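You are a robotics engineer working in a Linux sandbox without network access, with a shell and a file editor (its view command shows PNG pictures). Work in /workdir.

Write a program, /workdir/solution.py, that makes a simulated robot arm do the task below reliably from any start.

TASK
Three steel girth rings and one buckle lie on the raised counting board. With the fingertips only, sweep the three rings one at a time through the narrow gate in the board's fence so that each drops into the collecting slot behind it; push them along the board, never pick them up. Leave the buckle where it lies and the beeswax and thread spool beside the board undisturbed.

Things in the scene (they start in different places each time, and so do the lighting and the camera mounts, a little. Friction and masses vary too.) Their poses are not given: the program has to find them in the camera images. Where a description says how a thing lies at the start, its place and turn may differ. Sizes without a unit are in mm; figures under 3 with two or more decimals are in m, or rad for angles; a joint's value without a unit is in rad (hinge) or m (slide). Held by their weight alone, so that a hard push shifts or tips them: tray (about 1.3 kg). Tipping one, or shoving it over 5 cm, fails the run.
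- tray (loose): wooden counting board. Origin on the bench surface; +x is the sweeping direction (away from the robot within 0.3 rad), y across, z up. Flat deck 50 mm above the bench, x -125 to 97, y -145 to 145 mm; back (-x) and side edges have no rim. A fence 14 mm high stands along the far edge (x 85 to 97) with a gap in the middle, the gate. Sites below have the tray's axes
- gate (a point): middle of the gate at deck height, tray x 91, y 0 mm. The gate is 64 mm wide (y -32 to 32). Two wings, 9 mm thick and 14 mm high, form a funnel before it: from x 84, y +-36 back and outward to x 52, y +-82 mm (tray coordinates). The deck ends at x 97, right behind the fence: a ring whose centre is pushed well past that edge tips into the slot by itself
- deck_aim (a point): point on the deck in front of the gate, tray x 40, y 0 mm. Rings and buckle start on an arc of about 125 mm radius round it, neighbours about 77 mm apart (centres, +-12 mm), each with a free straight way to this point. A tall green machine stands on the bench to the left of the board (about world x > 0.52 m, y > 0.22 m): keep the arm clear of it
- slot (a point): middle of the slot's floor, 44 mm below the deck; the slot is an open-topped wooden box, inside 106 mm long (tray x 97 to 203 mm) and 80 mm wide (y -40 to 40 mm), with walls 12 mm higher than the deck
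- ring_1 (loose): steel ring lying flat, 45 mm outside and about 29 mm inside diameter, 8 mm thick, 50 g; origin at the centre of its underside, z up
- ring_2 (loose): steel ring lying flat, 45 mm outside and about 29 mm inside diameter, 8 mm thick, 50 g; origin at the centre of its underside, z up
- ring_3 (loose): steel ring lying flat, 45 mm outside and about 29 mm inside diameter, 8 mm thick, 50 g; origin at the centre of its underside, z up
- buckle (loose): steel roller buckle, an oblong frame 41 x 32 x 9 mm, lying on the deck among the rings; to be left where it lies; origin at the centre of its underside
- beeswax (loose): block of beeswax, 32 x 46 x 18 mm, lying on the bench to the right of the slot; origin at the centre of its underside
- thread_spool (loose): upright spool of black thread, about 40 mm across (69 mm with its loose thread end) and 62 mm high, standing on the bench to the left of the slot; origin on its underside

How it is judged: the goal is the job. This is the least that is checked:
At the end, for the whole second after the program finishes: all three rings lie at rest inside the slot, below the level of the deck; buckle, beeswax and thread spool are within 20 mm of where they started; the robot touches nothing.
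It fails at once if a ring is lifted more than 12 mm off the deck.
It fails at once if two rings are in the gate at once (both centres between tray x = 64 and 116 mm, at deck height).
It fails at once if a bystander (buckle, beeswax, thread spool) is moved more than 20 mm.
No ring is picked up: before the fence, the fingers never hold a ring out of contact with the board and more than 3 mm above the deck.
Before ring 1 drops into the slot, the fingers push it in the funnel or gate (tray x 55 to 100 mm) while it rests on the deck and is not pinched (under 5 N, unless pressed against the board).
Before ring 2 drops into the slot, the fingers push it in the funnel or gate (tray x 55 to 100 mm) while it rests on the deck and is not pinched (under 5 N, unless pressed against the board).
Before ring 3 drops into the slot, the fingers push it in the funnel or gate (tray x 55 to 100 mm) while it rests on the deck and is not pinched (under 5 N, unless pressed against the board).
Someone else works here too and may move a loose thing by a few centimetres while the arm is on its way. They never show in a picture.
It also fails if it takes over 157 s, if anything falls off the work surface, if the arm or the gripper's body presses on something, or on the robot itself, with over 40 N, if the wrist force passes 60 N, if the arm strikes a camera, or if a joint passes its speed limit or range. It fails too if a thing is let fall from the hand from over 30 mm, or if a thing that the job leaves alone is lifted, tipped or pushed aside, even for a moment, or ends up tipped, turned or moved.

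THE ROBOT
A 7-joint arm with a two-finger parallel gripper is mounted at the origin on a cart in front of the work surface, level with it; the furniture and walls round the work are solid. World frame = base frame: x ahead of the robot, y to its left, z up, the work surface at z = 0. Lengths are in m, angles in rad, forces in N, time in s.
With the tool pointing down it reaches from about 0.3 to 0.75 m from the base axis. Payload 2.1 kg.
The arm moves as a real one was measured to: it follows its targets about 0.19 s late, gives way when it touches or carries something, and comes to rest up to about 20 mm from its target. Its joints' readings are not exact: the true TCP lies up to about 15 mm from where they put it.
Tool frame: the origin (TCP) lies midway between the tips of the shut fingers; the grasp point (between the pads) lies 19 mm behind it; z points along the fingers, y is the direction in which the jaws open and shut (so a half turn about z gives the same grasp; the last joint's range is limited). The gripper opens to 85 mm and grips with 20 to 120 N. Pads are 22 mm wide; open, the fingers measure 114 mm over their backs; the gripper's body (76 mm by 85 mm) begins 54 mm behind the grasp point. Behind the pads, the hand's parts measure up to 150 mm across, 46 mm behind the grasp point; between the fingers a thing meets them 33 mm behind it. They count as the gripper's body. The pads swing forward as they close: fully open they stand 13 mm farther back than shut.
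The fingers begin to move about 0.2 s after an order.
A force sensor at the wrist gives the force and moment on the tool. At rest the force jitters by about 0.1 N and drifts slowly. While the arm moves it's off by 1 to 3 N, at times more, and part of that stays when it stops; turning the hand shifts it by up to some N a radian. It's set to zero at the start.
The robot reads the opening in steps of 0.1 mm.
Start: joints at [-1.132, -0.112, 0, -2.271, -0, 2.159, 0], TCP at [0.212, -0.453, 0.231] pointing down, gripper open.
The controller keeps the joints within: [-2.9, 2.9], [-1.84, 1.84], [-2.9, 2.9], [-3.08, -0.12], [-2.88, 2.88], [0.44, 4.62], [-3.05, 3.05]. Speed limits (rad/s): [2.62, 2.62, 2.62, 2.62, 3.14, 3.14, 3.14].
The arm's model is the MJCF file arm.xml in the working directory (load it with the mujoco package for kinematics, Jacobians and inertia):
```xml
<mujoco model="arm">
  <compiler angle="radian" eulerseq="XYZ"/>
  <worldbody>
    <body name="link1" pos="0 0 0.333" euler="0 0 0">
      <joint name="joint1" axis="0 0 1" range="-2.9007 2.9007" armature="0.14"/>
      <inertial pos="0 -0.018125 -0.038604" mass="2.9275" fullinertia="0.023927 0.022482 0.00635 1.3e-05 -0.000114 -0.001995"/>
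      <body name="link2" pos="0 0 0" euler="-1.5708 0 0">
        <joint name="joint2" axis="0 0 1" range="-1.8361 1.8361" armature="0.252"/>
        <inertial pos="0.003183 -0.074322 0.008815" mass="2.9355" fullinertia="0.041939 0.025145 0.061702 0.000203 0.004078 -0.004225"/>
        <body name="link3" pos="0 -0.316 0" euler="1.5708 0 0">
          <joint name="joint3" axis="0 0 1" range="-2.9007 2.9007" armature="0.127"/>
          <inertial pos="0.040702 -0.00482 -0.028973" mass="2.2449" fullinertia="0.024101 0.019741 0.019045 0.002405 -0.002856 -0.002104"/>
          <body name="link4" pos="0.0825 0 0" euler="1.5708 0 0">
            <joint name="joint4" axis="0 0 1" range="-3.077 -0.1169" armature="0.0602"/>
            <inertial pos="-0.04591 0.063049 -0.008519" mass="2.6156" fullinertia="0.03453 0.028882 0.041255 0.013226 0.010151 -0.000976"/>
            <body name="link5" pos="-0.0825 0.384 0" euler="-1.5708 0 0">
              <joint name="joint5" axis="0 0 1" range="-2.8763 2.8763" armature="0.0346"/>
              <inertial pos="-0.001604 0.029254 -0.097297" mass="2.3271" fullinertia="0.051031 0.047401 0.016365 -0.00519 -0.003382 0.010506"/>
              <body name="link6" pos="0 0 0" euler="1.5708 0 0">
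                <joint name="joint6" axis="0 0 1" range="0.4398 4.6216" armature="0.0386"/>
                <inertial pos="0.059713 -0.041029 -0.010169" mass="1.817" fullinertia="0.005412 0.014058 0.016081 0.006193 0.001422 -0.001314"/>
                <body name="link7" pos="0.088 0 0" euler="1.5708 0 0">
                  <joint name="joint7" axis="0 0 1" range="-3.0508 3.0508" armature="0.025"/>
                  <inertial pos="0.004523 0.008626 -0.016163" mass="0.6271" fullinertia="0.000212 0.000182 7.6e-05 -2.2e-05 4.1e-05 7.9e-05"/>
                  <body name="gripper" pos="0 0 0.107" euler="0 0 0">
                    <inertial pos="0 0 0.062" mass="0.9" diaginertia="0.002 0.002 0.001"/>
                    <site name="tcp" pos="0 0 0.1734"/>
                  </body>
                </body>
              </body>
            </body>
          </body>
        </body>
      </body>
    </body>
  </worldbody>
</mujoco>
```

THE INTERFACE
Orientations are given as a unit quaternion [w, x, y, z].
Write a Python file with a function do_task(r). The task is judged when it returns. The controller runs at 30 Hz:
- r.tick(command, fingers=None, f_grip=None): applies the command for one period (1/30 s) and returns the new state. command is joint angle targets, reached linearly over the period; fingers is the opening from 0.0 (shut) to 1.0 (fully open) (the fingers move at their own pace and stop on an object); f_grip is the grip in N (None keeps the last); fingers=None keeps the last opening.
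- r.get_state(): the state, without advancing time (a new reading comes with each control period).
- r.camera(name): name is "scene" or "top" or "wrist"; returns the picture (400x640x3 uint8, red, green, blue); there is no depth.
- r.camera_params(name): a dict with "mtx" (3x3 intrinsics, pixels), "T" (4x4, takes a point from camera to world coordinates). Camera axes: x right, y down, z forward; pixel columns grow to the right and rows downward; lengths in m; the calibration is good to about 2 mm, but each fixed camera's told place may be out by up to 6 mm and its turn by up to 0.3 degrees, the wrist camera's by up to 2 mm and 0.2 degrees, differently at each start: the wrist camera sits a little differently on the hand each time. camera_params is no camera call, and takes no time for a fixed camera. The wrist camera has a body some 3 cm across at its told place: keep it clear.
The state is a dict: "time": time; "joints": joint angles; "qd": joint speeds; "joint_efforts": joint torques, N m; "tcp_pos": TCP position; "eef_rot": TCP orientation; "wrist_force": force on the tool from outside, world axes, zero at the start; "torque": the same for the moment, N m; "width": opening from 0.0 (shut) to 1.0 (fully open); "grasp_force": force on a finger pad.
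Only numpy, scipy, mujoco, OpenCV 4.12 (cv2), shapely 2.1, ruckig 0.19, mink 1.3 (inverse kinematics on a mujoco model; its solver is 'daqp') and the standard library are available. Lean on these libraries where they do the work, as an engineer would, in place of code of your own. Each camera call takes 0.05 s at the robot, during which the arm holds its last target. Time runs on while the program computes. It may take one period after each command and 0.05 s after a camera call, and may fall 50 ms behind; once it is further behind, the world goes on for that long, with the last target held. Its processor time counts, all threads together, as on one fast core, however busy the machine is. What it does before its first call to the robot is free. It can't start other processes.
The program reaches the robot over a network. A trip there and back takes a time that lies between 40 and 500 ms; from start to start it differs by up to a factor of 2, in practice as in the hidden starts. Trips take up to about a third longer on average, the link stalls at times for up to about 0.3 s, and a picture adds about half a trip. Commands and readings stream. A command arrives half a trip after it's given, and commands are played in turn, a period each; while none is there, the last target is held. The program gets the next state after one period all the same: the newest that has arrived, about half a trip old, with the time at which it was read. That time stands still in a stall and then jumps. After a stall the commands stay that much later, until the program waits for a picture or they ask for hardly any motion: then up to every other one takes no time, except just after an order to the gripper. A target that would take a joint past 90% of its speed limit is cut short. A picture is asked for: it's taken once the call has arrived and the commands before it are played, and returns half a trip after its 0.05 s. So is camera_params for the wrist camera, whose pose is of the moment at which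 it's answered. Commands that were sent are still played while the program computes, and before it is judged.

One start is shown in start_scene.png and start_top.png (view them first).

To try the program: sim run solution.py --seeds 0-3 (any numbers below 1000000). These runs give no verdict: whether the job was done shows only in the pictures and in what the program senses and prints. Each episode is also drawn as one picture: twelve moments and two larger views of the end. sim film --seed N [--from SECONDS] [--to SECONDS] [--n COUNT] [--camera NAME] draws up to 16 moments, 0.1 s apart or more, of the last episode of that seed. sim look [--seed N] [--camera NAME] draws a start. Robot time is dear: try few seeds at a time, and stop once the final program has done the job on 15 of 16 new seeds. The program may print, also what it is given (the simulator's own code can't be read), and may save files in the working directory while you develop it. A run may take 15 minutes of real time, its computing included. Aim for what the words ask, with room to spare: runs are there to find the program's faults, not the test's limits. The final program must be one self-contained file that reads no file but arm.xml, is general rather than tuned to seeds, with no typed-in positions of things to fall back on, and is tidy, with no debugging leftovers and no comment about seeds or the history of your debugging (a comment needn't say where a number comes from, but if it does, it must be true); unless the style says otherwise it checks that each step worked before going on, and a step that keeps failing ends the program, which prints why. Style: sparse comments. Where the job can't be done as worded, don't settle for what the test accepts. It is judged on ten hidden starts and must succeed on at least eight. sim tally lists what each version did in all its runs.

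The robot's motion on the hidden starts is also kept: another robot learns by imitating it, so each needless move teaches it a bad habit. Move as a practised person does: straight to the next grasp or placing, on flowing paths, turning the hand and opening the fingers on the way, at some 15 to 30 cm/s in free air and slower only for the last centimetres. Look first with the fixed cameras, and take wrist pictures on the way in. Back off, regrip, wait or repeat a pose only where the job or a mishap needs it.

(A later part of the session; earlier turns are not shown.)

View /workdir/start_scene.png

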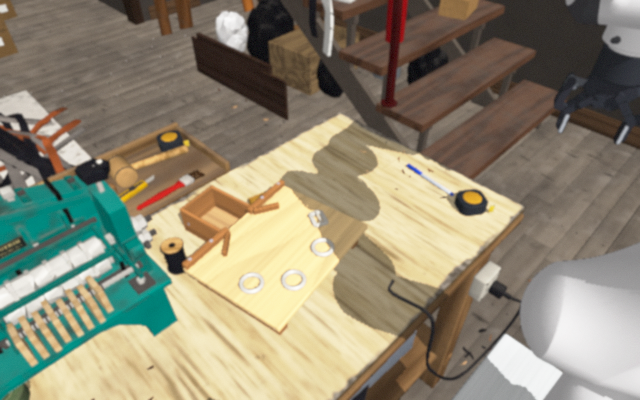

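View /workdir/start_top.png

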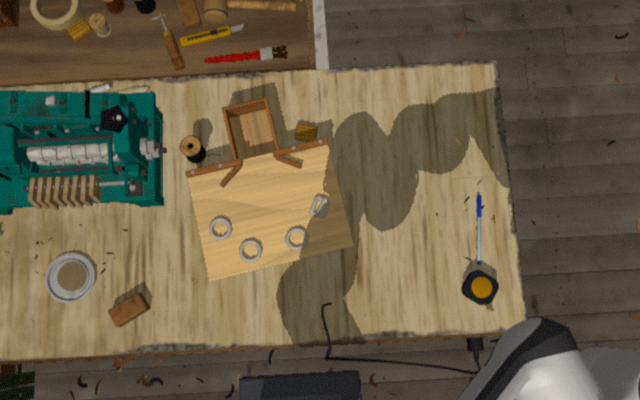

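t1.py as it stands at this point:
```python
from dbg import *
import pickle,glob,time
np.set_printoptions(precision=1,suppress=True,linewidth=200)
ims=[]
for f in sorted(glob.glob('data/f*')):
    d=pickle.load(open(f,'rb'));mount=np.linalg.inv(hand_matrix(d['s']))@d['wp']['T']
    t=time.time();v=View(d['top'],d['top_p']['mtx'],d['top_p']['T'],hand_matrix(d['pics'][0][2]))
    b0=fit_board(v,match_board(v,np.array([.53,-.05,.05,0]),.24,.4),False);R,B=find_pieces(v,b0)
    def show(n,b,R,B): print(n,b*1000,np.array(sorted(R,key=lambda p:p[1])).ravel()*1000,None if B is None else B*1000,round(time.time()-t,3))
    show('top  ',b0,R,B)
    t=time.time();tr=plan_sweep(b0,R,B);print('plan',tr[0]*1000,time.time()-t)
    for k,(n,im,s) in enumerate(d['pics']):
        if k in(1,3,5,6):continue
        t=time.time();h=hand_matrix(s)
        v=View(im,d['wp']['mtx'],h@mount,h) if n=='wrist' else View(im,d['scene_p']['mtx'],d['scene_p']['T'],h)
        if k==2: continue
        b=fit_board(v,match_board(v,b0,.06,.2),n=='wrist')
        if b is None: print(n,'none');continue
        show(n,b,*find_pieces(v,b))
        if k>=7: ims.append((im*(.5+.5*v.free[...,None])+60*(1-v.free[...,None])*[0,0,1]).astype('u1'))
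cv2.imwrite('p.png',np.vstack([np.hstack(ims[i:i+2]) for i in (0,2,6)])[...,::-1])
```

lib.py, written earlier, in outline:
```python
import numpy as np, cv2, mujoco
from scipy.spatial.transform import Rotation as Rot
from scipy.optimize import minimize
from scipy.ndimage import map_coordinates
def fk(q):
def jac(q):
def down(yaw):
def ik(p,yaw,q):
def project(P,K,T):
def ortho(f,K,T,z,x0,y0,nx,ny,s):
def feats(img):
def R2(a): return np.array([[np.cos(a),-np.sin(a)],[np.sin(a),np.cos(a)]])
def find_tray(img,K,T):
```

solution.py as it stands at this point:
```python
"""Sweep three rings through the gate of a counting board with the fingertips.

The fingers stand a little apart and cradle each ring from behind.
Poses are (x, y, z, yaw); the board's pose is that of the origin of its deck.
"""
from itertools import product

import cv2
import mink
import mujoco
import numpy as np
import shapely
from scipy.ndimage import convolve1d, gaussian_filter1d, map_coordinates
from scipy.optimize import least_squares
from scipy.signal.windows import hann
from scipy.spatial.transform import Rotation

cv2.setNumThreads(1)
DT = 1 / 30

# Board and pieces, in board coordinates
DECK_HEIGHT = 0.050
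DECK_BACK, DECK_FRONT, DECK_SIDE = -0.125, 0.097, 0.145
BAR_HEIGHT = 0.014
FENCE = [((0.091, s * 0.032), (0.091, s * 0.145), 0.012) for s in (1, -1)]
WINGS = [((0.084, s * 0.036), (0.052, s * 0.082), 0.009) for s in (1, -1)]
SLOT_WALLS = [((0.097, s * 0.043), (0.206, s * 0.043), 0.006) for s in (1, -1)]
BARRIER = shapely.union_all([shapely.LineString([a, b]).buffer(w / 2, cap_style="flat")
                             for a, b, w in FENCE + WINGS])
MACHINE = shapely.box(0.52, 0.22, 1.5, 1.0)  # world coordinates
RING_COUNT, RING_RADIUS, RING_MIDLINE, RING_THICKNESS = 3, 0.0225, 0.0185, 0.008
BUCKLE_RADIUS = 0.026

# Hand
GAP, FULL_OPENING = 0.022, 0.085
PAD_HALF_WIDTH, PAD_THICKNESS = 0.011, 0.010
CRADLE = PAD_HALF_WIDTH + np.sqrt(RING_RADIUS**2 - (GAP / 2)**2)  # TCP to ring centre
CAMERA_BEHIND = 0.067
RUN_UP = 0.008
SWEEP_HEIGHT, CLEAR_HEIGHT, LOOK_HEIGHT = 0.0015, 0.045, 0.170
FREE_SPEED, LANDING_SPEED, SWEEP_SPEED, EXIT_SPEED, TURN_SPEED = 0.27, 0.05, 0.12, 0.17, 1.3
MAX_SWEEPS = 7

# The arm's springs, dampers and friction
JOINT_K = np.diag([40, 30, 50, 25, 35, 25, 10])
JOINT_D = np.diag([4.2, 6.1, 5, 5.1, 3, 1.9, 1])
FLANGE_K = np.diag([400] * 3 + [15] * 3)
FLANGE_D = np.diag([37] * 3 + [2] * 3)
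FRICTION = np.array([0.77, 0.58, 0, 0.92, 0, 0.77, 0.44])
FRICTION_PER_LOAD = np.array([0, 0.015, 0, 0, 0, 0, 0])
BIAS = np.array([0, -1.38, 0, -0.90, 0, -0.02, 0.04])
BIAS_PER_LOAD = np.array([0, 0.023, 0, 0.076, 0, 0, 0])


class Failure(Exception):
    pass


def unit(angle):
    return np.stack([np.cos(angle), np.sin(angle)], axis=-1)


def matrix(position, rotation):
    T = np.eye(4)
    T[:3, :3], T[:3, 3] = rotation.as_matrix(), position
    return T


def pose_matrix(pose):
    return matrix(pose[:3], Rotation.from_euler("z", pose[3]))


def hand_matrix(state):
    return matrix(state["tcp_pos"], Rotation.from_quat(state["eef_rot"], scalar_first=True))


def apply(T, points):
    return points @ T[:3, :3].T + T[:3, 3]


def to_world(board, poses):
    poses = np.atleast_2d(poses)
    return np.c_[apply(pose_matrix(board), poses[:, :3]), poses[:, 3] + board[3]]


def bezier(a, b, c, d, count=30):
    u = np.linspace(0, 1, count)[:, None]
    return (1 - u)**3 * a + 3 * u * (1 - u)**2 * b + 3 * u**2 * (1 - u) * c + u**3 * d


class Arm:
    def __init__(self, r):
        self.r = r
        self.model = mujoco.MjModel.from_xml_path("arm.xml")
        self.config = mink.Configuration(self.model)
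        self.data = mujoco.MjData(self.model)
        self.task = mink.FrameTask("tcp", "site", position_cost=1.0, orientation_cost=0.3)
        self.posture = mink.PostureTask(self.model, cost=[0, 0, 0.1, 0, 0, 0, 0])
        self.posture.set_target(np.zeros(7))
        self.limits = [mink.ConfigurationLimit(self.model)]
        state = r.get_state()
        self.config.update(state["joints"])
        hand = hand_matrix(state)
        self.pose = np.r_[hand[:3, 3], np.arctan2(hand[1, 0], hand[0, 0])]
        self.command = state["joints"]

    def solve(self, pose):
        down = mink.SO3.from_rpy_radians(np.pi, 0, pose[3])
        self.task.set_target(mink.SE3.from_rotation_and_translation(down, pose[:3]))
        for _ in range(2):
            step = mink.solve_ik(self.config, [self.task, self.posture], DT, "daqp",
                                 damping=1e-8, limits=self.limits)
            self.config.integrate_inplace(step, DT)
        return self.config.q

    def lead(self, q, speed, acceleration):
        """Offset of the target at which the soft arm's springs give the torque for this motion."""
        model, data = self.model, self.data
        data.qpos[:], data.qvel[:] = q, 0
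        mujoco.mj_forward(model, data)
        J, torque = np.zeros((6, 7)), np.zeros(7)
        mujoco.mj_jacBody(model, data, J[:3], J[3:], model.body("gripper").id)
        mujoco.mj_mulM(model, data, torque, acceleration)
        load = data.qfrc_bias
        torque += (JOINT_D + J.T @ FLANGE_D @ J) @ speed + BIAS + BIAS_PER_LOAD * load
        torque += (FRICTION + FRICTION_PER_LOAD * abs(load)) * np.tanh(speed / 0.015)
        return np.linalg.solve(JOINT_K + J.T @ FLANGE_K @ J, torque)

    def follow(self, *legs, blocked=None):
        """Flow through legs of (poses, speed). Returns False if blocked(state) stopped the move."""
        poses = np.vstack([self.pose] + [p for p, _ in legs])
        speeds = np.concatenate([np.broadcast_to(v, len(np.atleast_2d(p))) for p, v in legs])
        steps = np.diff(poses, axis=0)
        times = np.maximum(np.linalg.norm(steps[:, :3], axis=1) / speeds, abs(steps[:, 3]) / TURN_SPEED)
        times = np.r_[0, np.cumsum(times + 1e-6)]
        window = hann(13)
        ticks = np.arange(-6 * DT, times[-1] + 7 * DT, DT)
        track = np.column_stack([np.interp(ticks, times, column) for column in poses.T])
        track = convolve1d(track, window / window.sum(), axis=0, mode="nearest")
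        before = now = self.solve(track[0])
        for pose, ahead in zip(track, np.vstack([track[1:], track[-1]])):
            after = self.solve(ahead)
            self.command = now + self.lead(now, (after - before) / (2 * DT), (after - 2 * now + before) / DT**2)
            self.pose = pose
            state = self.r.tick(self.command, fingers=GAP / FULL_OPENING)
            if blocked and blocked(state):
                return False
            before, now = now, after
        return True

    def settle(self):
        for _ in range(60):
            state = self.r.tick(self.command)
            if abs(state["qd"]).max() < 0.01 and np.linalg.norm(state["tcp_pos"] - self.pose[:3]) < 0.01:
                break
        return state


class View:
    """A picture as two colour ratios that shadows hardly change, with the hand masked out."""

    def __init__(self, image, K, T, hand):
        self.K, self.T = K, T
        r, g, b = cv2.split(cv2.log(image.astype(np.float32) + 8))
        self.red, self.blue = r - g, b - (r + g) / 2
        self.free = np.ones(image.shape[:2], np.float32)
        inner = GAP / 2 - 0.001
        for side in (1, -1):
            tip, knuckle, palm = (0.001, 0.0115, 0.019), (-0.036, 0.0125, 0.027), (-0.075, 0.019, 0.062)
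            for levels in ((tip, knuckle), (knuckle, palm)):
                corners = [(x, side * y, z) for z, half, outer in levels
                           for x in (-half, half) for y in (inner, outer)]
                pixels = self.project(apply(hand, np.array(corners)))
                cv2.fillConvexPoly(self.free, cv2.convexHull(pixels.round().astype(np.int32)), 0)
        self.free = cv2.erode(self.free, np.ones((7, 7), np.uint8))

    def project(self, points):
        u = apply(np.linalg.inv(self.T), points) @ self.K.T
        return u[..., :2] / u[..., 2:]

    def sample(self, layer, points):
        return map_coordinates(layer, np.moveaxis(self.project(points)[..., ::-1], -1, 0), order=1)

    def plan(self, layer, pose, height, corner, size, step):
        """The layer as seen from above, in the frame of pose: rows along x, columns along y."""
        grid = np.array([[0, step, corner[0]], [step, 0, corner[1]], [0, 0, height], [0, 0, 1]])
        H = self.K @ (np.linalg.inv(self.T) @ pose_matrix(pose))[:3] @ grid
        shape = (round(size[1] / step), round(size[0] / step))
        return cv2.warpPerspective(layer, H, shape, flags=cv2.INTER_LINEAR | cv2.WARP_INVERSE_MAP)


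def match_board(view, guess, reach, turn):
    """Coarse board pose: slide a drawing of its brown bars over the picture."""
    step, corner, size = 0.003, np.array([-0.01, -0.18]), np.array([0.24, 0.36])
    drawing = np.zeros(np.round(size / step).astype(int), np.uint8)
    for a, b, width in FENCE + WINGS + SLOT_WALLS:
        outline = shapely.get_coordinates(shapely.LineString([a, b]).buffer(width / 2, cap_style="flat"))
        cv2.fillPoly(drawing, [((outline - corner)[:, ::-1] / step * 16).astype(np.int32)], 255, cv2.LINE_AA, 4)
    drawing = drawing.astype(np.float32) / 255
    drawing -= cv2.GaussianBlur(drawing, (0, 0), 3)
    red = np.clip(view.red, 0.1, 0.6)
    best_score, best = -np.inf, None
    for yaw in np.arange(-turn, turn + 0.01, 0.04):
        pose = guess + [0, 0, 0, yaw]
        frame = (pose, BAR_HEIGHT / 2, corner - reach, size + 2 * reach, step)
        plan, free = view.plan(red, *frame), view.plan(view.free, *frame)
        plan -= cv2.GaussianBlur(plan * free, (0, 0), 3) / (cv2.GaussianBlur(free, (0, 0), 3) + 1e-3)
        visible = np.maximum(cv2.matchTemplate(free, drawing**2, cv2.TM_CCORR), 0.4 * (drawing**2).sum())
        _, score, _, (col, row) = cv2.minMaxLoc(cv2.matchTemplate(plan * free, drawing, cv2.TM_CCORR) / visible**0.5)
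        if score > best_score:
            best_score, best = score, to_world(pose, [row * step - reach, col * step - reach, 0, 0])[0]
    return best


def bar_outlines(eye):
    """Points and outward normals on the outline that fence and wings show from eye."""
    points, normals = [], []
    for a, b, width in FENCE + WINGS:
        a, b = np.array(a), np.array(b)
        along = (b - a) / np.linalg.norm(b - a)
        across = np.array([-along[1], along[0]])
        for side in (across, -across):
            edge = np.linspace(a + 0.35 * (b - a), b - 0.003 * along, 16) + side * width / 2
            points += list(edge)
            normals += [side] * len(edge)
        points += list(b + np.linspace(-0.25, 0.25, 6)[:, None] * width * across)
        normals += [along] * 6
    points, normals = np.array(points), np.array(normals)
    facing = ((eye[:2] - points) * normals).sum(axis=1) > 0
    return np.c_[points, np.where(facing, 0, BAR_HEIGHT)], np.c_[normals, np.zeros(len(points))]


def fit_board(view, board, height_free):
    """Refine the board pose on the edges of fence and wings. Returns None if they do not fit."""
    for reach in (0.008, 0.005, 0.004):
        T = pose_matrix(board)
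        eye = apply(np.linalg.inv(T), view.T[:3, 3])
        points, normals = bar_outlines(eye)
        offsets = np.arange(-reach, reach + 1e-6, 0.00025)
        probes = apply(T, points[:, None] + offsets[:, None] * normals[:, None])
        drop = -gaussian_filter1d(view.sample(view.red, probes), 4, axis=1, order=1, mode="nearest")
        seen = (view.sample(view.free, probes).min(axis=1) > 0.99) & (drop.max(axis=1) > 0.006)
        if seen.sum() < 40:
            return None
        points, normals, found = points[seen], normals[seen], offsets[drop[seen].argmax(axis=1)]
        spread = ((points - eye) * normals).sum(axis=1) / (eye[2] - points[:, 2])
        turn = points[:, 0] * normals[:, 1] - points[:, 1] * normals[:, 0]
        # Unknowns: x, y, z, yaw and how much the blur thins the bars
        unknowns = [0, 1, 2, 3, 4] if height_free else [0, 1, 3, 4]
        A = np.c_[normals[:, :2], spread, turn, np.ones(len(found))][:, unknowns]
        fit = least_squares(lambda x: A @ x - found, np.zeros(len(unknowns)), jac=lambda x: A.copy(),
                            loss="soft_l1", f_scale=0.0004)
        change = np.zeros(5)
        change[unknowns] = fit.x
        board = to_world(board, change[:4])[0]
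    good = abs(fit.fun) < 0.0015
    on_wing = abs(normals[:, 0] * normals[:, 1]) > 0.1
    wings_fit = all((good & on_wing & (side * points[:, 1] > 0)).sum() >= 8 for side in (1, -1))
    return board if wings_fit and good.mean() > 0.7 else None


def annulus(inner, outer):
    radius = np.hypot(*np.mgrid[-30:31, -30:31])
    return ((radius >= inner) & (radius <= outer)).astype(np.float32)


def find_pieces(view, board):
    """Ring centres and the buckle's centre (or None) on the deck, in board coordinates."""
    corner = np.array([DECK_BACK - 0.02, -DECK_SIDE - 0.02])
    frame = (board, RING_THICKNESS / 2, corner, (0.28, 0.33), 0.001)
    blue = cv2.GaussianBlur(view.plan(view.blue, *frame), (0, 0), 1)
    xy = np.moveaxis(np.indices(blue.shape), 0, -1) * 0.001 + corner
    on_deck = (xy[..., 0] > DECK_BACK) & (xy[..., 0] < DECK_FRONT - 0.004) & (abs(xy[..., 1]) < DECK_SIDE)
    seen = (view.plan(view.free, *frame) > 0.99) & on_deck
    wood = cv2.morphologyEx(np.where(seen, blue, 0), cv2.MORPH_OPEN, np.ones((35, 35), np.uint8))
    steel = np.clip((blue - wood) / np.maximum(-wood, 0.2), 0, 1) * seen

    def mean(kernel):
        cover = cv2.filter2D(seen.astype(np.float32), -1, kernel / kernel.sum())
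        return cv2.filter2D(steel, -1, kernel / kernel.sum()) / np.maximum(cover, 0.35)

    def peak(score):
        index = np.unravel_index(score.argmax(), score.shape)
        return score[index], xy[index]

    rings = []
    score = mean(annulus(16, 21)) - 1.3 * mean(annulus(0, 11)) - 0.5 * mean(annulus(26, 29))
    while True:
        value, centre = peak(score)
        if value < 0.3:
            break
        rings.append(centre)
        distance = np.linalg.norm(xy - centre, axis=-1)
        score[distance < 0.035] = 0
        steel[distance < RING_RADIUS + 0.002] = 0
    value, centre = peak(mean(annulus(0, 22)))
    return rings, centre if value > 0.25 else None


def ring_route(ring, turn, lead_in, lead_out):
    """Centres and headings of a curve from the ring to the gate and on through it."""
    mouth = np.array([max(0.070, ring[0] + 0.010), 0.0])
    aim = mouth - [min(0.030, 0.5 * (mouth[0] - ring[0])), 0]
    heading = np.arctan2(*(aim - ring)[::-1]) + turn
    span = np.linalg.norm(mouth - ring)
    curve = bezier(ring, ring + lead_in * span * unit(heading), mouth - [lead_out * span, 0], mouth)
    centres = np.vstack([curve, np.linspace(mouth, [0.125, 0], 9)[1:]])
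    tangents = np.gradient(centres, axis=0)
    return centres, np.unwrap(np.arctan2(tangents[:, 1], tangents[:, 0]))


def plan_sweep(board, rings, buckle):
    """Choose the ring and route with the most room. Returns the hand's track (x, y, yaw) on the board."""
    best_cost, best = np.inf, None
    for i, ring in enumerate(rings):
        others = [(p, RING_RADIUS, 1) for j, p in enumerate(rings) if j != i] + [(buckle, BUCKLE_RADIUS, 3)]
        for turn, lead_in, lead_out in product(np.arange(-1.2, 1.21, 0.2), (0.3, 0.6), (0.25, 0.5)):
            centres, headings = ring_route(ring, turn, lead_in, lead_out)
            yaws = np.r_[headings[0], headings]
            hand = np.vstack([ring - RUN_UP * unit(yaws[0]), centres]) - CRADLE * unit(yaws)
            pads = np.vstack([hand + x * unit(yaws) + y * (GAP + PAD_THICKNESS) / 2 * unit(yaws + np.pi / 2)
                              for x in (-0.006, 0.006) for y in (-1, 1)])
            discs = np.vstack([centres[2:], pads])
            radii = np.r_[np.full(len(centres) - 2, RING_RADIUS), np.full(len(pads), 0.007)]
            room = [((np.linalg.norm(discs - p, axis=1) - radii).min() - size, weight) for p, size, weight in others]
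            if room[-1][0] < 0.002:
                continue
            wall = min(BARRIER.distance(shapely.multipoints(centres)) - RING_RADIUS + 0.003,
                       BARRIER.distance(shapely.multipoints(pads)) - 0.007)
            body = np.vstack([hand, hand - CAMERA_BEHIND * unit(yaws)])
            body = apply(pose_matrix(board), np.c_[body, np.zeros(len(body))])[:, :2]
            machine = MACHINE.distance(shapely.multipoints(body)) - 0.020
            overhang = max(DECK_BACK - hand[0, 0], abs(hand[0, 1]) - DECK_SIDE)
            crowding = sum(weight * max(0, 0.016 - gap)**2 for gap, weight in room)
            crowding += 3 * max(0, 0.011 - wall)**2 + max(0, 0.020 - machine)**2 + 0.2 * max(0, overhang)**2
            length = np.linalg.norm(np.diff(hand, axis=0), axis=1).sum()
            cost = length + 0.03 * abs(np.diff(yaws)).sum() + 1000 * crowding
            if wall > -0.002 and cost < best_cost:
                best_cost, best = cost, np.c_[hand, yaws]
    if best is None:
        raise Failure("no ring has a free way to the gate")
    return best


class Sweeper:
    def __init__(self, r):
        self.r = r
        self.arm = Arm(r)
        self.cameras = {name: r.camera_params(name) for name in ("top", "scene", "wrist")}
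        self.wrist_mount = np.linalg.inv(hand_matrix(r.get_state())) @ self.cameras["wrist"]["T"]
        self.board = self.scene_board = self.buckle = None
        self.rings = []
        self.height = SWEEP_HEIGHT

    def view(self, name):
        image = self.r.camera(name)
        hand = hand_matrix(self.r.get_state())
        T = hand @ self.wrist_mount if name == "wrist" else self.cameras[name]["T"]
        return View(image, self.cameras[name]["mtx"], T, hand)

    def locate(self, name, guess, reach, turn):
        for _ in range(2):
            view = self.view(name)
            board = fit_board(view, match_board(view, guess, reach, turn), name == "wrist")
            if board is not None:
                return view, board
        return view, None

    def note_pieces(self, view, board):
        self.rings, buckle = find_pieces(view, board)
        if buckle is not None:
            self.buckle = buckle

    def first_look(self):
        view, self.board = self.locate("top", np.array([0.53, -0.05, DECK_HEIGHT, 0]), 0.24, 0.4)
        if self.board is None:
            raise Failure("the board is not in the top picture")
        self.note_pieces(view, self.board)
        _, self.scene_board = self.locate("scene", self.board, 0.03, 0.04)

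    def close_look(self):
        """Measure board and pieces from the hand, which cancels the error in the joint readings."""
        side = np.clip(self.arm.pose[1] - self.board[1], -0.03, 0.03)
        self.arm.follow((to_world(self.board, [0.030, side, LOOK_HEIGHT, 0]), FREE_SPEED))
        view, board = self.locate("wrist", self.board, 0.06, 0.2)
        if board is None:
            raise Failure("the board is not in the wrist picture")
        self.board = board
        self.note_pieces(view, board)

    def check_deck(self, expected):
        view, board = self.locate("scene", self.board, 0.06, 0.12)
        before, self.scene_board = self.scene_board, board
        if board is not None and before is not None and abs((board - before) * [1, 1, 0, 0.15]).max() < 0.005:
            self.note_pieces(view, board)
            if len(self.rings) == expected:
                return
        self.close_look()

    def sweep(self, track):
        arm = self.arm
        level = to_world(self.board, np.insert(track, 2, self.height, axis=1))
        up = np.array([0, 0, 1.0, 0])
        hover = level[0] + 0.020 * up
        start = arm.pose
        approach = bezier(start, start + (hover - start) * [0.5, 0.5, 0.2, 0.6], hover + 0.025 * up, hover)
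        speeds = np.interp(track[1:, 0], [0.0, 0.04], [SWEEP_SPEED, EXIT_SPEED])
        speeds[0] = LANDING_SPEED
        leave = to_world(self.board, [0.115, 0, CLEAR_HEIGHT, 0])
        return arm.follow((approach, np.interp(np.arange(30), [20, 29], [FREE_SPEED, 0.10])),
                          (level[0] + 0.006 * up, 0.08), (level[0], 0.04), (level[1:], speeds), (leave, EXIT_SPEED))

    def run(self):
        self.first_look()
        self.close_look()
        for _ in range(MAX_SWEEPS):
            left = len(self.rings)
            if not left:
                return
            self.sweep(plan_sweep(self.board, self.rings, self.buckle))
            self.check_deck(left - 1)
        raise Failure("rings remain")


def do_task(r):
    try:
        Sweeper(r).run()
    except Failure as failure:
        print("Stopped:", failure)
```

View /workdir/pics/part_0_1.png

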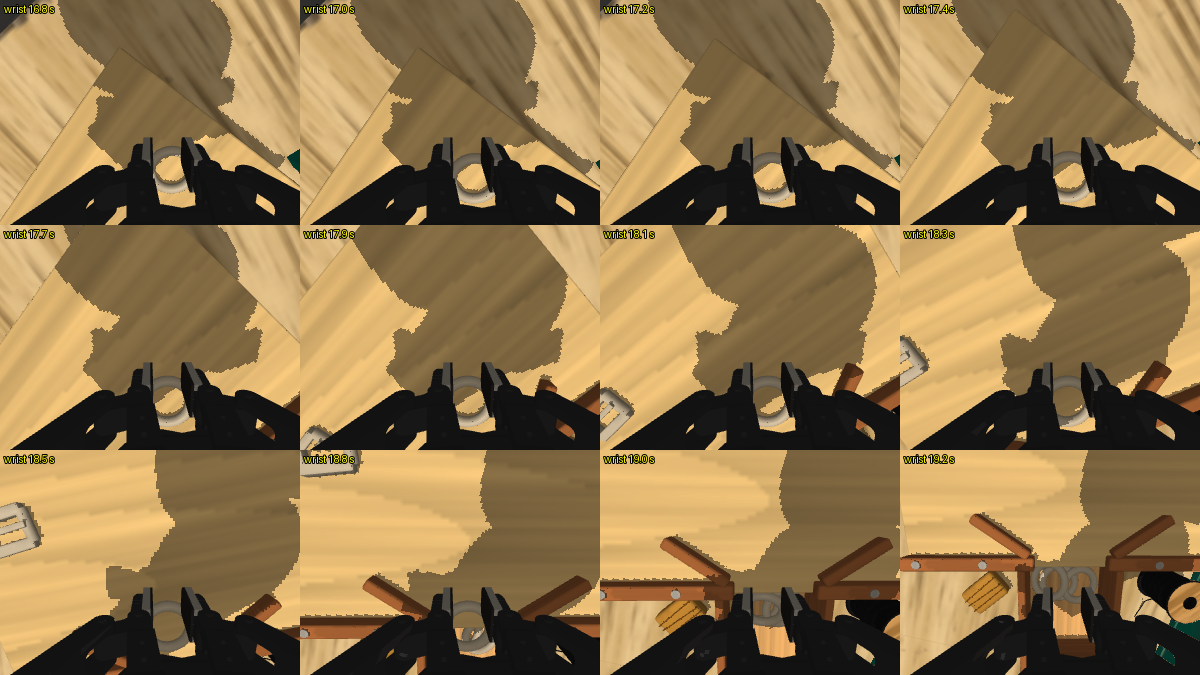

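```bash
cd /workdir; cat > a9.py <<'E'
from solution import *
import pickle,glob,os,sys
np.set_printoptions(precision=1,suppress=True,linewidth=200)
F=sorted(glob.glob('runs/*'),key=os.path.getmtime)[-4:];I=[]
for f in F:
    d=pickle.load(open(f,'rb'));print(f,[p[0] for p in d['pics']])
    n,k,im,s=d['pics'][-1];h=hand_matrix(s);v=View(im,d['cams']['wrist']['mtx'],h@d['mount'],h)
    b=fit_board(v,d['board'],True);print(d['board']*1000,None if b is None else (b-d['board'])*1000, np.degrees(h[:2,2]))
    im=cv2.resize(im[220:340,270:430],None,fx=3,fy=3,interpolation=cv2.INTER_CUBIC);im=np.clip(im*1.8,0,255).astype('u1')
    for p in product((-.011,.011),(-.011,.011),(0,)):
        u=(v.project(apply(h,np.array(p)))-[270,220]+.5)*3;cv2.circle(im,tuple(u.astype(int)),2,(255,0,0),-1)
    I.append(im)
    n,k,im,s=[p for p in d['pics'] if p[0]=='wrist'][0];print(s['qd']*1000,(s['tcp_pos']-d['log'][k-1][1][:3])*1000)
cv2.imwrite('p.png',np.hstack(I)[...,::-1])
E
python a9.py
```

View /workdir/p.png

```text
runs/b498_-123.pkl ['top', 'scene', 'wrist', 'scene', 'wrist', 'scene', 'scene', 'wrist']
[ 502.  -131.3   56.1   60.1] [  0.3   2.2  -3.3 -10.6] [ 0. -0.]
[ 1.9  2.  -0.3 -1.   0.4 -1.  -0.3] [ 0.4 -0.2  0.3]
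runs/b519_61.pkl ['top', 'scene', 'wrist', 'scene', 'scene', 'scene', 'wrist']
[532.1  41.3  54.8 280.9] [ -0.3   2.   -0.8 -10.6] [0. 0.]
[-1.   1.6  0.7 -0.1  0.  -1.8 -0.7] [ 0.4 -0.4  0.4]
runs/b579_-92.pkl ['top', 'scene', 'wrist', 'scene', 'wrist', 'scene', 'scene', 'wrist']
[ 578.8 -106.3   55.1 -239.8] [-0.2  2.4 -3.3 -9.6] [ 0. -0.]
[ 1.8  3.4 -0.8  0.5 -0.6  3.8  0.4] [ 0.4 -0.2  0.4]
runs/b549_-171.pkl ['top', 'scene', 'wrist', 'scene', 'scene', 'wrist', 'scene', 'scene', 'wrist', 'scene', 'scene', 'wrist', 'wrist']
[ 549.8 -184.5   55.1 -280.2] [ -0.2   3.   -0.4 -10.7] [ 0. -0.]
[ 1.4  0.4  1.4 -1.3  0.5 -0.3  1.5] [ 0.3 -0.7  0.4]
```

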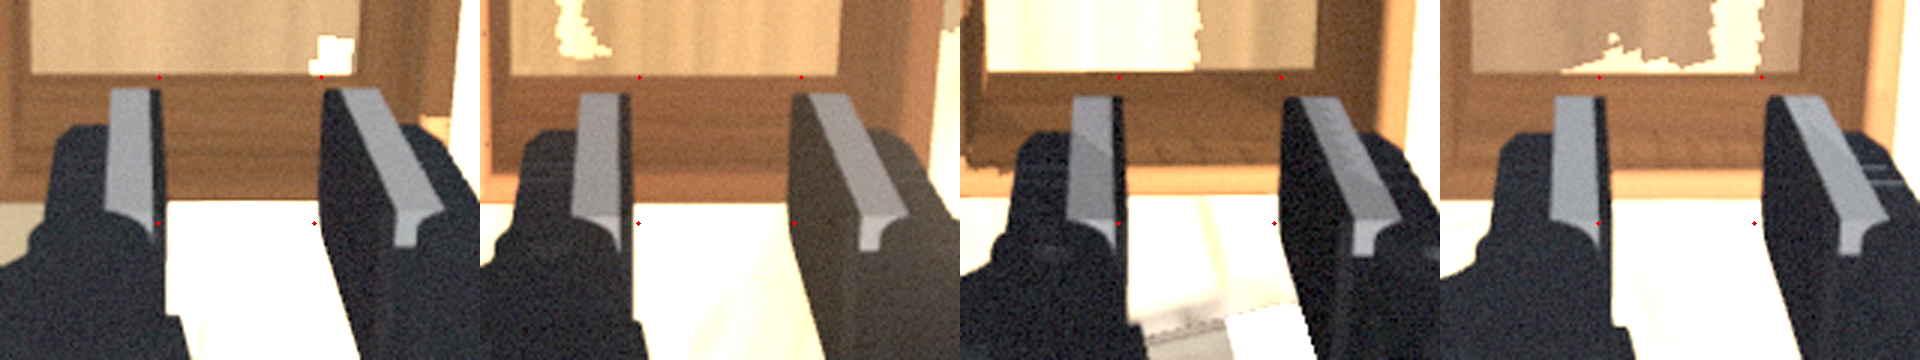

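```bash
cd /workdir; cat > t4.py <<'E'
import pickle,glob,os
s=open('solution.py').read().replace("    return board if wings_fit","    print('   fit',np.round(board*1000),len(good),good.mean().round(2),[int((good & on_wing & (side * points[:, 1] > 0)).sum()) for side in (1,-1)],(fit.x[-1]*1000).round(1))\n    return board if wings_fit")
exec(s)
for f in sorted(glob.glob('runs/*')):
    d=pickle.load(open(f,'rb'));print(f)
    for n,k,im,st in d['pics']:
        if n!='scene':continue
        v=View(im,d['cams'][n]['mtx'],d['cams'][n]['T'],hand_matrix(st));m=match_board(v,d['ev'][0][2],.06,.12);print(np.round(m*1000),end='');fit_board(v,m,False)
for f in sorted(glob.glob('data/f*')):
    d=pickle.load(open(f,'rb'));print(f)
    for k in (0,7):
        n,im,st=d['pics'][k]
        v=View(im,d['scene_p']['mtx'],d['scene_p']['T'],hand_matrix(st));m=match_board(v,np.insert(d['tr'],2,.05),.06,.12);print(np.round(m*1000),end='');fit_board(v,m,False)
E
python t4.py
```

```text
runs/b498_-123.pkl
[ 501. -117.   50.   51.]   fit [ 502. -119.   50.   54.] 105 0.94 [30, 18] -2.0
[ 498. -117.   50.   51.]   fit [ 500. -118.   50.   41.] 96 0.93 [28, 19] -1.4
[ 498. -117.   50.   51.]   fit [ 500. -118.   50.   44.] 90 0.92 [27, 18] -1.3
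[ 498. -117.   50.   51.]   fit [ 500. -118.   50.   41.] 90 0.94 [27, 21] -1.4
runs/b519_61.pkl
[523.  56.  50. 268.]   fit [524.  55.  50. 266.] 144 0.92 [36, 35] -2.1
[523.  56.  50. 268.]   fit [524.  55.  50. 267.] 144 0.92 [37, 36] -2.1
[523.  56.  50. 268.]   fit [524.  55.  50. 269.] 141 0.94 [37, 36] -2.1
[523.  56.  50. 268.]   fit [524.  55.  50. 268.] 142 0.93 [37, 35] -2.1
runs/b549_-171.pkl
[ 540. -171.   50. -294.]   fit [ 537. -171.   50. -297.] 92 0.95 [22, 23] -1.1
[ 537. -170.   50. -294.]   fit [ 538. -169.   50. -299.] 50 0.86 [16, 0] -1.3
[ 540. -171.   50. -294.]   fit [ 538. -170.   50. -297.] 48 0.88 [15, 0] -1.2
[ 540. -171.   50. -294.]   fit [ 538. -170.   50. -296.] 44 0.89 [15, 0] -1.1
[ 540. -171.   50. -294.]   fit [ 538. -169.   50. -299.] 50 0.88 [15, 0] -1.4
[ 540. -171.   50. -294.]   fit [ 538. -170.   50. -298.] 49 0.9 [16, 0] -1.4
[ 540. -171.   50. -294.]   fit [ 538. -170.   50. -296.] 54 0.8 [17, 0] -1.4
runs/b579_-92.pkl
[ 566.  -83.   50. -246.]   fit [ 565.  -83.   50. -248.] 109 0.88 [32, 29] -1.7
[ 566.  -83.   50. -246.]   fit [ 567.  -83.   50. -257.] 96 0.89 [30, 17] -2.1
[ 566.  -83.   50. -246.]   fit [ 567.  -84.   50. -259.] 85 0.84 [29, 10] -2.1
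[ 566.  -83.   50. -246.]   fit [ 567.  -83.   50. -256.] 91 0.86 [28, 14] -1.9
data/f1799216313.629.pkl
[ 525.  -93.   50. -131.]   fit [ 525.  -95.   50. -132.] 114 0.93 [33, 30] -2.2
[ 525.  -93.   50. -131.]   fit [ 525.  -96.   50. -127.] 93 0.88 [32, 11] -2.3
data/f1799216313.644.pkl
[ 500. -117.   50.   52.]   fit [ 502. -119.   50.   55.] 102 0.93 [29, 17] -2.0
[ 500. -117.   50.   52.]   fit [ 501. -118.   50.   45.] 106 0.74 [24, 17] -1.5
data/f1799216313.848.pkl
[ 580. -124.   50.  -73.]   fit [ 579. -123.   50.  -85.] 61 0.92 [23, 7] -1.8
[ 577. -121.   50.  -73.]   fit [ 578. -122.   50.  -85.] 64 0.91 [22, 8] -1.5
data/f1799216317.365.pkl
[ 540.    1.   50. -261.]   fit [ 538.    0.   50. -250.] 104 0.88 [34, 15] -2.1
[ 537.    2.   50. -261.]   fit [ 538.    0.   50. -253.] 80 0.88 [25, 9] -2.0
data/f1799216345.907.pkl
[ 523.   57.   50. -168.]   fit [ 520.   57.   50. -169.] 112 0.94 [35, 28] -0.6
[ 523.   57.   50. -168.]   fit [ 520.   57.   50. -171.] 80 0.84 [24, 6] -0.6
data/f1799216351.938.pkl
[ 538. -239.   50. -210.]   fit [ 536. -236.   50. -219.] 88 0.99 [29, 17] -1.0
[ 538. -239.   50. -210.]   fit [ 536. -236.   50. -218.] 49 0.96 [8, 12] -1.3
data/f1799216352.146.pkl
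[529. -35.  50. 169.]   fit [529. -36.  50. 170.] 121 0.83 [29, 19] -1.8
[529. -35.  50. 169.]   fit [530. -37.  50. 174.] 90 0.91 [29, 4] -1.9
data/f1799216355.845.pkl
[ 558. -108.   50.  164.]   fit [ 559. -109.   50.  162.] 113 0.97 [29, 22] -2.0
[ 558. -108.   50.  164.]   fit [ 559. -109.   50.  163.] 112 0.95 [27, 20] -2.1
```

```bash
cd /workdir; python - <<'E'
s=open('solution.py').read()
s=s.replace("drop.max(axis=1) > 0.006","drop.max(axis=1) > 0.0035")
a=s.index("def find_pieces"); b=s.index("def ring_route")
s=s[:a]+'''DECK_CORNER = np.array([DECK_BACK - 0.02, -DECK_SIDE - 0.02])
DECK_GRID = np.moveaxis(np.indices((280, 330)), 0, -1) * 0.001 + DECK_CORNER
OPEN_DECK = shapely.contains_xy(
    shapely.box(DECK_BACK, -DECK_SIDE, DECK_FRONT, DECK_SIDE).buffer(-0.004) - BARRIER.buffer(0.009),
    DECK_GRID[..., 0], DECK_GRID[..., 1])


def find_pieces(view, board):
    """Ring centres and the buckle's centre (or None) on the deck, in board coordinates."""
    frame = (board, RING_THICKNESS / 2, DECK_CORNER, np.array(OPEN_DECK.shape) * 0.001, 0.001)
    blue = cv2.GaussianBlur(view.plan(view.blue, *frame), (0, 0), 1)
    seen = (view.plan(view.free, *frame) > 0.99) & OPEN_DECK
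    wood = cv2.morphologyEx(np.where(seen, blue, 0), cv2.MORPH_OPEN, np.ones((35, 35), np.uint8))
    steel = np.clip((blue - wood) / np.maximum(-wood, 0.2), 0, 1) * seen

    def mean(inner, outer, least_cover):
        kernel = annulus(inner, outer)
        cover = cv2.filter2D(seen.astype(np.float32), -1, kernel)
        return cv2.filter2D(steel, -1, kernel) / np.maximum(cover, least_cover)

    def peak(score):
        index = np.unravel_index(score.argmax(), score.shape)
        return score[index], DECK_GRID[index]

    rings = []
    while len(rings) < RING_COUNT:
        value, centre = peak(mean(16, 21, 0.5) - 1.3 * mean(0, 11, 0.2) - 0.5 * mean(26, 29, 0.2))
        if value < 0.33:
            break
        rings.append(centre)
        steel[np.linalg.norm(DECK_GRID - centre, axis=-1) < RING_RADIUS + 0.002] = 0
    value, centre = peak(mean(0, 22, 0.7))
    return rings, centre if value > 0.3 else None


'''+s[b:]
s=s.replace("    return ((radius >= inner) & (radius <= outer)).astype(np.float32)","    kernel = ((radius >= inner) & (radius <= outer)).astype(np.float32)\n    return kernel / kernel.sum()")
open('solution.py','w').write(s)
s=s.replace("        if value < 0.33:","        print(round(float(value),2),end=' ')\n        if value < 0.33:").replace("while len(rings) < RING_COUNT","while True").replace("    return rings, centre if","    print('B',round(float(value),2),end=' ')\n    return rings, centre if")
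open('dbg.py','w').write(s)
E
python t1.py | grep -v plan; python t4.py | head -24
cat > cal.py <<'E'
from solution import *
import lib,pickle,glob
np.set_printoptions(precision=1,suppress=True,linewidth=200)
D=[pickle.load(open(f,'rb')) for f in sorted(glob.glob('runs/*'))]
def res(dq,pr=False):
    out=[]
    for d in D:
        W=[p for p in d['pics'] if p[0]=='wrist'];B=[]
        for n,k,im,s in (W[0],W[-1]):
            h=lib.fk(s['joints']+dq);v=View(im,d['cams'][n]['mtx'],h@d['mount'],h)
            B.append(fit_board(v,match_board(v,d['board'],.03,.04),True))
        g=[to_world(b,[.08,0,0,0])[0]*1000 for b in B+[d['ev'][0][2]]]
        if pr: print(g[0]-g[1],g[0]-g[2])
        out+=[(g[0]-g[1])/[.7,.7,1.5,1.5],(g[0]-g[2])/[6,6,1.5,4]]
    return np.concatenate(out)
dq=np.zeros(7);res(dq,True)
J=np.array([(res(np.eye(7)[j]*.012)-res(-np.eye(7)[j]*.012))/.024 for j in range(7)]).T
for free in ([4],[2,4],[4,6],[1,4,6],range(7)):
    free=list(free);r=res(np.zeros(7));x=np.linalg.lstsq(np.vstack([J[:,free],np.eye(len(free))/.02]),-np.r_[r,np.zeros(len(free))],rcond=None)[0]
    dq=np.zeros(7);dq[free]=x;print(dq*1000,(r**2).sum());print((res(dq,True)**2).sum())
E
python cal.py
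```

```text
0.65 0.64 0.62 0.12 B 0.49 top   [ 516.8  -94.8   50.  -132.5] [-42. -98. -81.  43. -23.  99.] [-80. -33.] 0.25
0.55 0.55 0.52 0.13 B 0.56 scene [ 524.6  -95.1   50.  -132.4] [ -42. -100.  -82.   42.  -24.   99.] [-80. -36.] 0.188
wrist none
0.6 0.56 0.54 0.13 B 0.6 scene [ 524.5  -95.3   50.  -127.3] [-43. -99. -82.  43. -24. 100.] [-80. -35.] 0.191
0.68 0.67 0.58 0.14 B 0.4 wrist [ 507.3 -101.5   68.3 -116.8] [-43. -96. -80.  44. -21.  98.] [-78. -30.] 0.188
0.72 0.72 0.72 0.1 B 0.55 top   [ 498.2 -123.2   50.    49.8] [-21. -96. -81. -38.   6.  -1.] [-77.  34.] 0.234
0.66 0.64 0.62 0.13 B 0.59 scene [ 502.1 -119.4   50.    52.9] [-23. -95. -82. -37.   5.   0.] [-78.  36.] 0.186
0.77 0.75 0.75 0.12 B 0.52 wrist [ 500.7 -129.3   41.9   65. ] [-20. -95. -78. -36.   7.   0.] [-74.  36.] 0.189
0.66 0.63 0.6 0.11 B 0.57 scene [ 500.8 -117.6   50.    38.9] [-20. -98. -80. -40.   5.  -1.] [-77.  33.] 0.185
0.78 0.76 0.74 0.27 B 0.53 wrist [ 487.6 -126.8   67.1   63. ] [-21. -95. -79. -36.   7.   0.] [-76.  35.] 0.186
0.7 0.69 0.68 0.16 B 0.53 top   [ 572.1 -124.    50.   -74.1] [ -61. -111.   11.  -24.  -80.   36.] [-28. 103.] 0.229
scene none
0.81 0.78 0.74 0.15 B 0.59 wrist [ 573.8 -133.    45.   -59.6] [ -60. -108.   13.  -23.  -76.   38.] [-24. 102.] 0.188
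0.61 0.61 0.54 0.15 B 0.53 scene [ 578.5 -122.6   50.   -82.1] [ -61. -112.   11.  -24.  -82.   36.] [-29. 102.] 0.185
0.77 0.67 0.67 0.27 B 0.65 wrist [ 580.4 -131.2   38.1  -71.1] [ -82. -123.   -1.  -26. -100.   42.] [-44. 115.] 0.184
0.71 0.68 0.65 0.1 B 0.52 top   [ 531.8    0.9   50.  -256.8] [-79. -35. -74.  40.  -1. 104.] [-27. -95.] 0.233
0.62 0.61 0.58 0.1 B 0.52 scene [ 538.4    0.    50.  -249.3] [-80. -37. -74.  39.  -1. 103.] [-27. -98.] 0.188
wrist none
0.64 0.58 0.57 0.11 B 0.48 scene [ 538.4   -0.    50.  -249.8] [-81. -36. -76.  39.  -2. 104.] [-28. -97.] 0.186
0.73 0.72 0.7 0.14 B 0.53 wrist [ 529.3   -7.    66.7 -238.5] [-79. -34. -73.  40.   0. 103.] [-27. -94.] 0.187
0.68 0.62 0.62 0.14 B 0.53 top   [ 530.    54.4   50.  -163. ] [-12. -57. -82. -40.  17.  24.] [-76.  39.] 0.237
0.61 0.55 0.54 0.1 B 0.5 scene [ 520.3   56.7   50.  -168.3] [ -8. -57. -78. -41.  21.  23.] [-72.  37.] 0.184
wrist none
0.63 0.56 0.56 0.09 B 0.49 scene [ 520.    57.7   50.  -168.6] [ -8. -57. -79. -41.  20.  23.] [-72.  37.] 0.182
0.78 0.76 0.75 0.2 B 0.52 wrist [ 524.3   45.2   65.4 -152.8] [-11. -55. -81. -38.  18.  24.] [-75.  38.] 0.188
0.63 0.62 0.61 0.1 B 0.47 top   [ 536.6 -236.3   50.  -214.6] [-37. -98. -86. -44.  34.  -6.] [-80.  44.] 0.232
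0.48 0.44 0.43 0.09 B 0.43 scene [ 536.  -236.1   50.  -219.1] [ -35. -101.  -84.  -47.   36.   -8.] [-78.  42.] 0.185
wrist none
0.48 0.44 0.43 0.09 B 0.45 scene [ 536.9 -236.6   50.  -225.4] [ -35. -101.  -85.  -47.   35.   -8.] [-79.  42.] 0.188
0.66 0.66 0.64 0.16 B 0.43 wrist [ 527.1 -248.    68.8 -196.1] [-38. -96. -85. -41.  34.  -5.] [-77.  45.] 0.188
0.65 0.62 0.61 0.13 B 0.46 top   [521.3 -36.4  50.  171.1] [-31. -93. -84. -43.   8.  -7.] [-85.  39.] 0.233
0.55 0.54 0.53 0.14 B 0.52 scene [528.7 -36.   50.  168.5] [-30. -95. -83. -45.   9.  -9.] [-84.  37.] 0.183
wrist none
0.53 0.48 0.48 0.14 B 0.44 scene [529.8 -36.6  50.  171.8] [-31. -94. -85. -44.   7.  -7.] [-86.  40.] 0.184
0.63 0.62 0.61 0.2 B 0.4 wrist [515.4 -44.3  68.4 184. ] [-31. -91. -82. -40.   9.  -7.] [-78.  40.] 0.186
0.64 0.59 0.57 0.13 B 0.51 top   [ 569.  -109.5   50.   163.2] [-21. -73. -85. -35. -70.  40.] [-31. 106.] 0.233
0.57 0.49 0.47 0.16 B 0.6 scene [ 559.3 -109.1   50.   162.1] [-21. -73. -85. -36. -71.  39.] [-31. 106.] 0.185
wrist none
0.63 0.46 0.45 0.19 B 0.58 scene [ 559.3 -108.8   50.   161.2] [-21. -73. -85. -35. -71.  40.] [-31. 106.] 0.183
wrist none
runs/b498_-123.pkl
[ 501. -117.   50.   51.]   fit [ 502. -119.   50.   54.] 136 0.88 [33, 26] -2.0
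[ 498. -117.   50.   51.]   fit [ 500. -118.   50.   41.] 136 0.89 [35, 30] -1.3
[ 498. -117.   50.   51.]   fit [ 500. -118.   50.   44.] 142 0.85 [36, 29] -1.2
[ 498. -117.   50.   51.]   fit [ 500. -118.   50.   41.] 138 0.89 [36, 31] -1.4
runs/b519_61.pkl
[523.  56.  50. 268.]   fit [524.  55.  50. 266.] 147 0.91 [36, 36] -2.1
[523.  56.  50. 268.]   fit [524.  55.  50. 267.] 146 0.92 [38, 36] -2.1
[523.  56.  50. 268.]   fit [524.  55.  50. 269.] 146 0.95 [38, 37] -2.1
[523.  56.  50. 268.]   fit [524.  55.  50. 268.] 147 0.93 [38, 36] -2.1
runs/b549_-171.pkl
[ 540. -171.   50. -294.]   fit [ 537. -171.   50. -298.] 130 0.85 [27, 32] -1.1
[ 537. -170.   50. -294.]   fit [ 539. -171.   50. -287.] 113 0.88 [27, 22] -1.4
[ 540. -171.   50. -294.]   fit [ 538. -170.   50. -295.] 115 0.89 [25, 22] -1.6
[ 540. -171.   50. -294.]   fit [ 538. -171.   50. -291.] 120 0.88 [23, 25] -1.4
[ 540. -171.   50. -294.]   fit [ 538. -170.   50. -291.] 118 0.86 [26, 23] -1.5
[ 540. -171.   50. -294.]   fit [ 538. -170.   50. -292.] 120 0.91 [30, 24] -1.6
[ 540. -171.   50. -294.]   fit [ 538. -171.   50. -289.] 120 0.87 [26, 28] -1.4
runs/b579_-92.pkl
[ 566.  -83.   50. -246.]   fit [ 565.  -82.   50. -249.] 137 0.82 [33, 33] -1.6
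[ 566.  -83.   50. -246.]   fit [ 567.  -83.   50. -256.] 135 0.89 [32, 31] -2.2
[ 566.  -83.   50. -246.]   fit [ 567.  -83.   50. -258.] 135 0.86 [31, 30] -2.1
[ 566.  -83.   50. -246.]   fit [ 567.  -82.   50. -256.] 134 0.88 [34, 29] -2.1
data/f1799216313.629.pkl
[-0.7 -1.6  1.9 10.7] [ 3.2 -7.4  4.7  9.5]
[ 0.1 -1.2  0.7 10.6] [ 12.9 -18.3   4.8  12.8]
[-0.1 -1.6  0.6 10.8] [  0.2 -12.2   5.2  14. ]
[ 0.3 -1.3  3.1 10.3] [  0.1 -13.2   4.9   6.8]
[ 0.   0.   0.   0.  18.1  0.   0. ] 323.17690583998035
[ 0.6 -1.8  2.5  4.4] [ 5.3 -2.2  4.7 -6.3]
[ 0.8 -1.1  3.   4.2] [ 12.8 -12.9   4.9  -3.2]
[ 0.5 -1.8  3.2  2.9] [ 2.5 -7.   5.3 -1.8]
[ 0.7 -1.7  3.1  0.9] [ 1.7 -7.6  4.7 -8.5]
125.71257977446194
[ 0.   0.  -0.9  0.  17.6  0.   0. ] 323.17690583998035
[ 0.6 -1.7  2.5  4.5] [ 5.1 -2.9  4.8 -6.8]
[ 0.8 -1.   3.1  4.2] [ 12.9 -13.6   4.9  -3.7]
[ 0.5 -1.8  3.1  3.1] [ 2.3 -7.8  5.2 -2.2]
[ 0.6 -1.7  3.1  0.7] [ 1.6 -8.4  4.7 -9. ]
127.68900199670865
[ 0.   0.   0.   0.  21.6  0.  -8.8] 323.17690583998035
[ 0.7 -0.6  2.7  3.1] [ 5.5 -0.7  4.8 -0.6]
[0.5 0.1 3.2 2.5] [ 12.6 -11.3   5.    2.5]
[ 0.8 -0.6  3.2  1.3] [ 3.  -5.4  5.3  4.2]
[ 0.7 -0.5  3.3 -0.9] [ 1.9 -6.   5.1 -2.5]
89.91872592024619
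[ 0.   8.7  0.   0.  20.4  0.  -8.1] 323.17690583998035
[ 0.7 -0.4  2.7  2.2] [ 3.1 -0.3 -0.4 -1.2]
[0.6 0.2 3.1 2.4] [ 10.3 -11.8  -0.4   2.1]
[ 0.9 -0.7  3.1  1.3] [ 0.7 -5.  -0.6  4.3]
[ 0.9 -0.6  3.1 -0.2] [-0.4 -5.9 -1.  -2.1]
39.33090127085451
[ 12.4   8.6  -9.6   5.8  18.8 -17.9  -4.5] 323.17690583998035
[-0.3  0.3  0.6  0.2] [-0.8  1.9 -0.  -1.9]
[-0.5  0.3  1.1  1.2] [  5.8 -11.1   0.    2.4]
[-0.2 -0.9  1.2  0.7] [-3.4 -2.7 -0.   5.6]
[ 0.1 -1.1  1.2 -0.4] [-4.6 -4.2 -0.7 -0.5]
16.67073260502022
```

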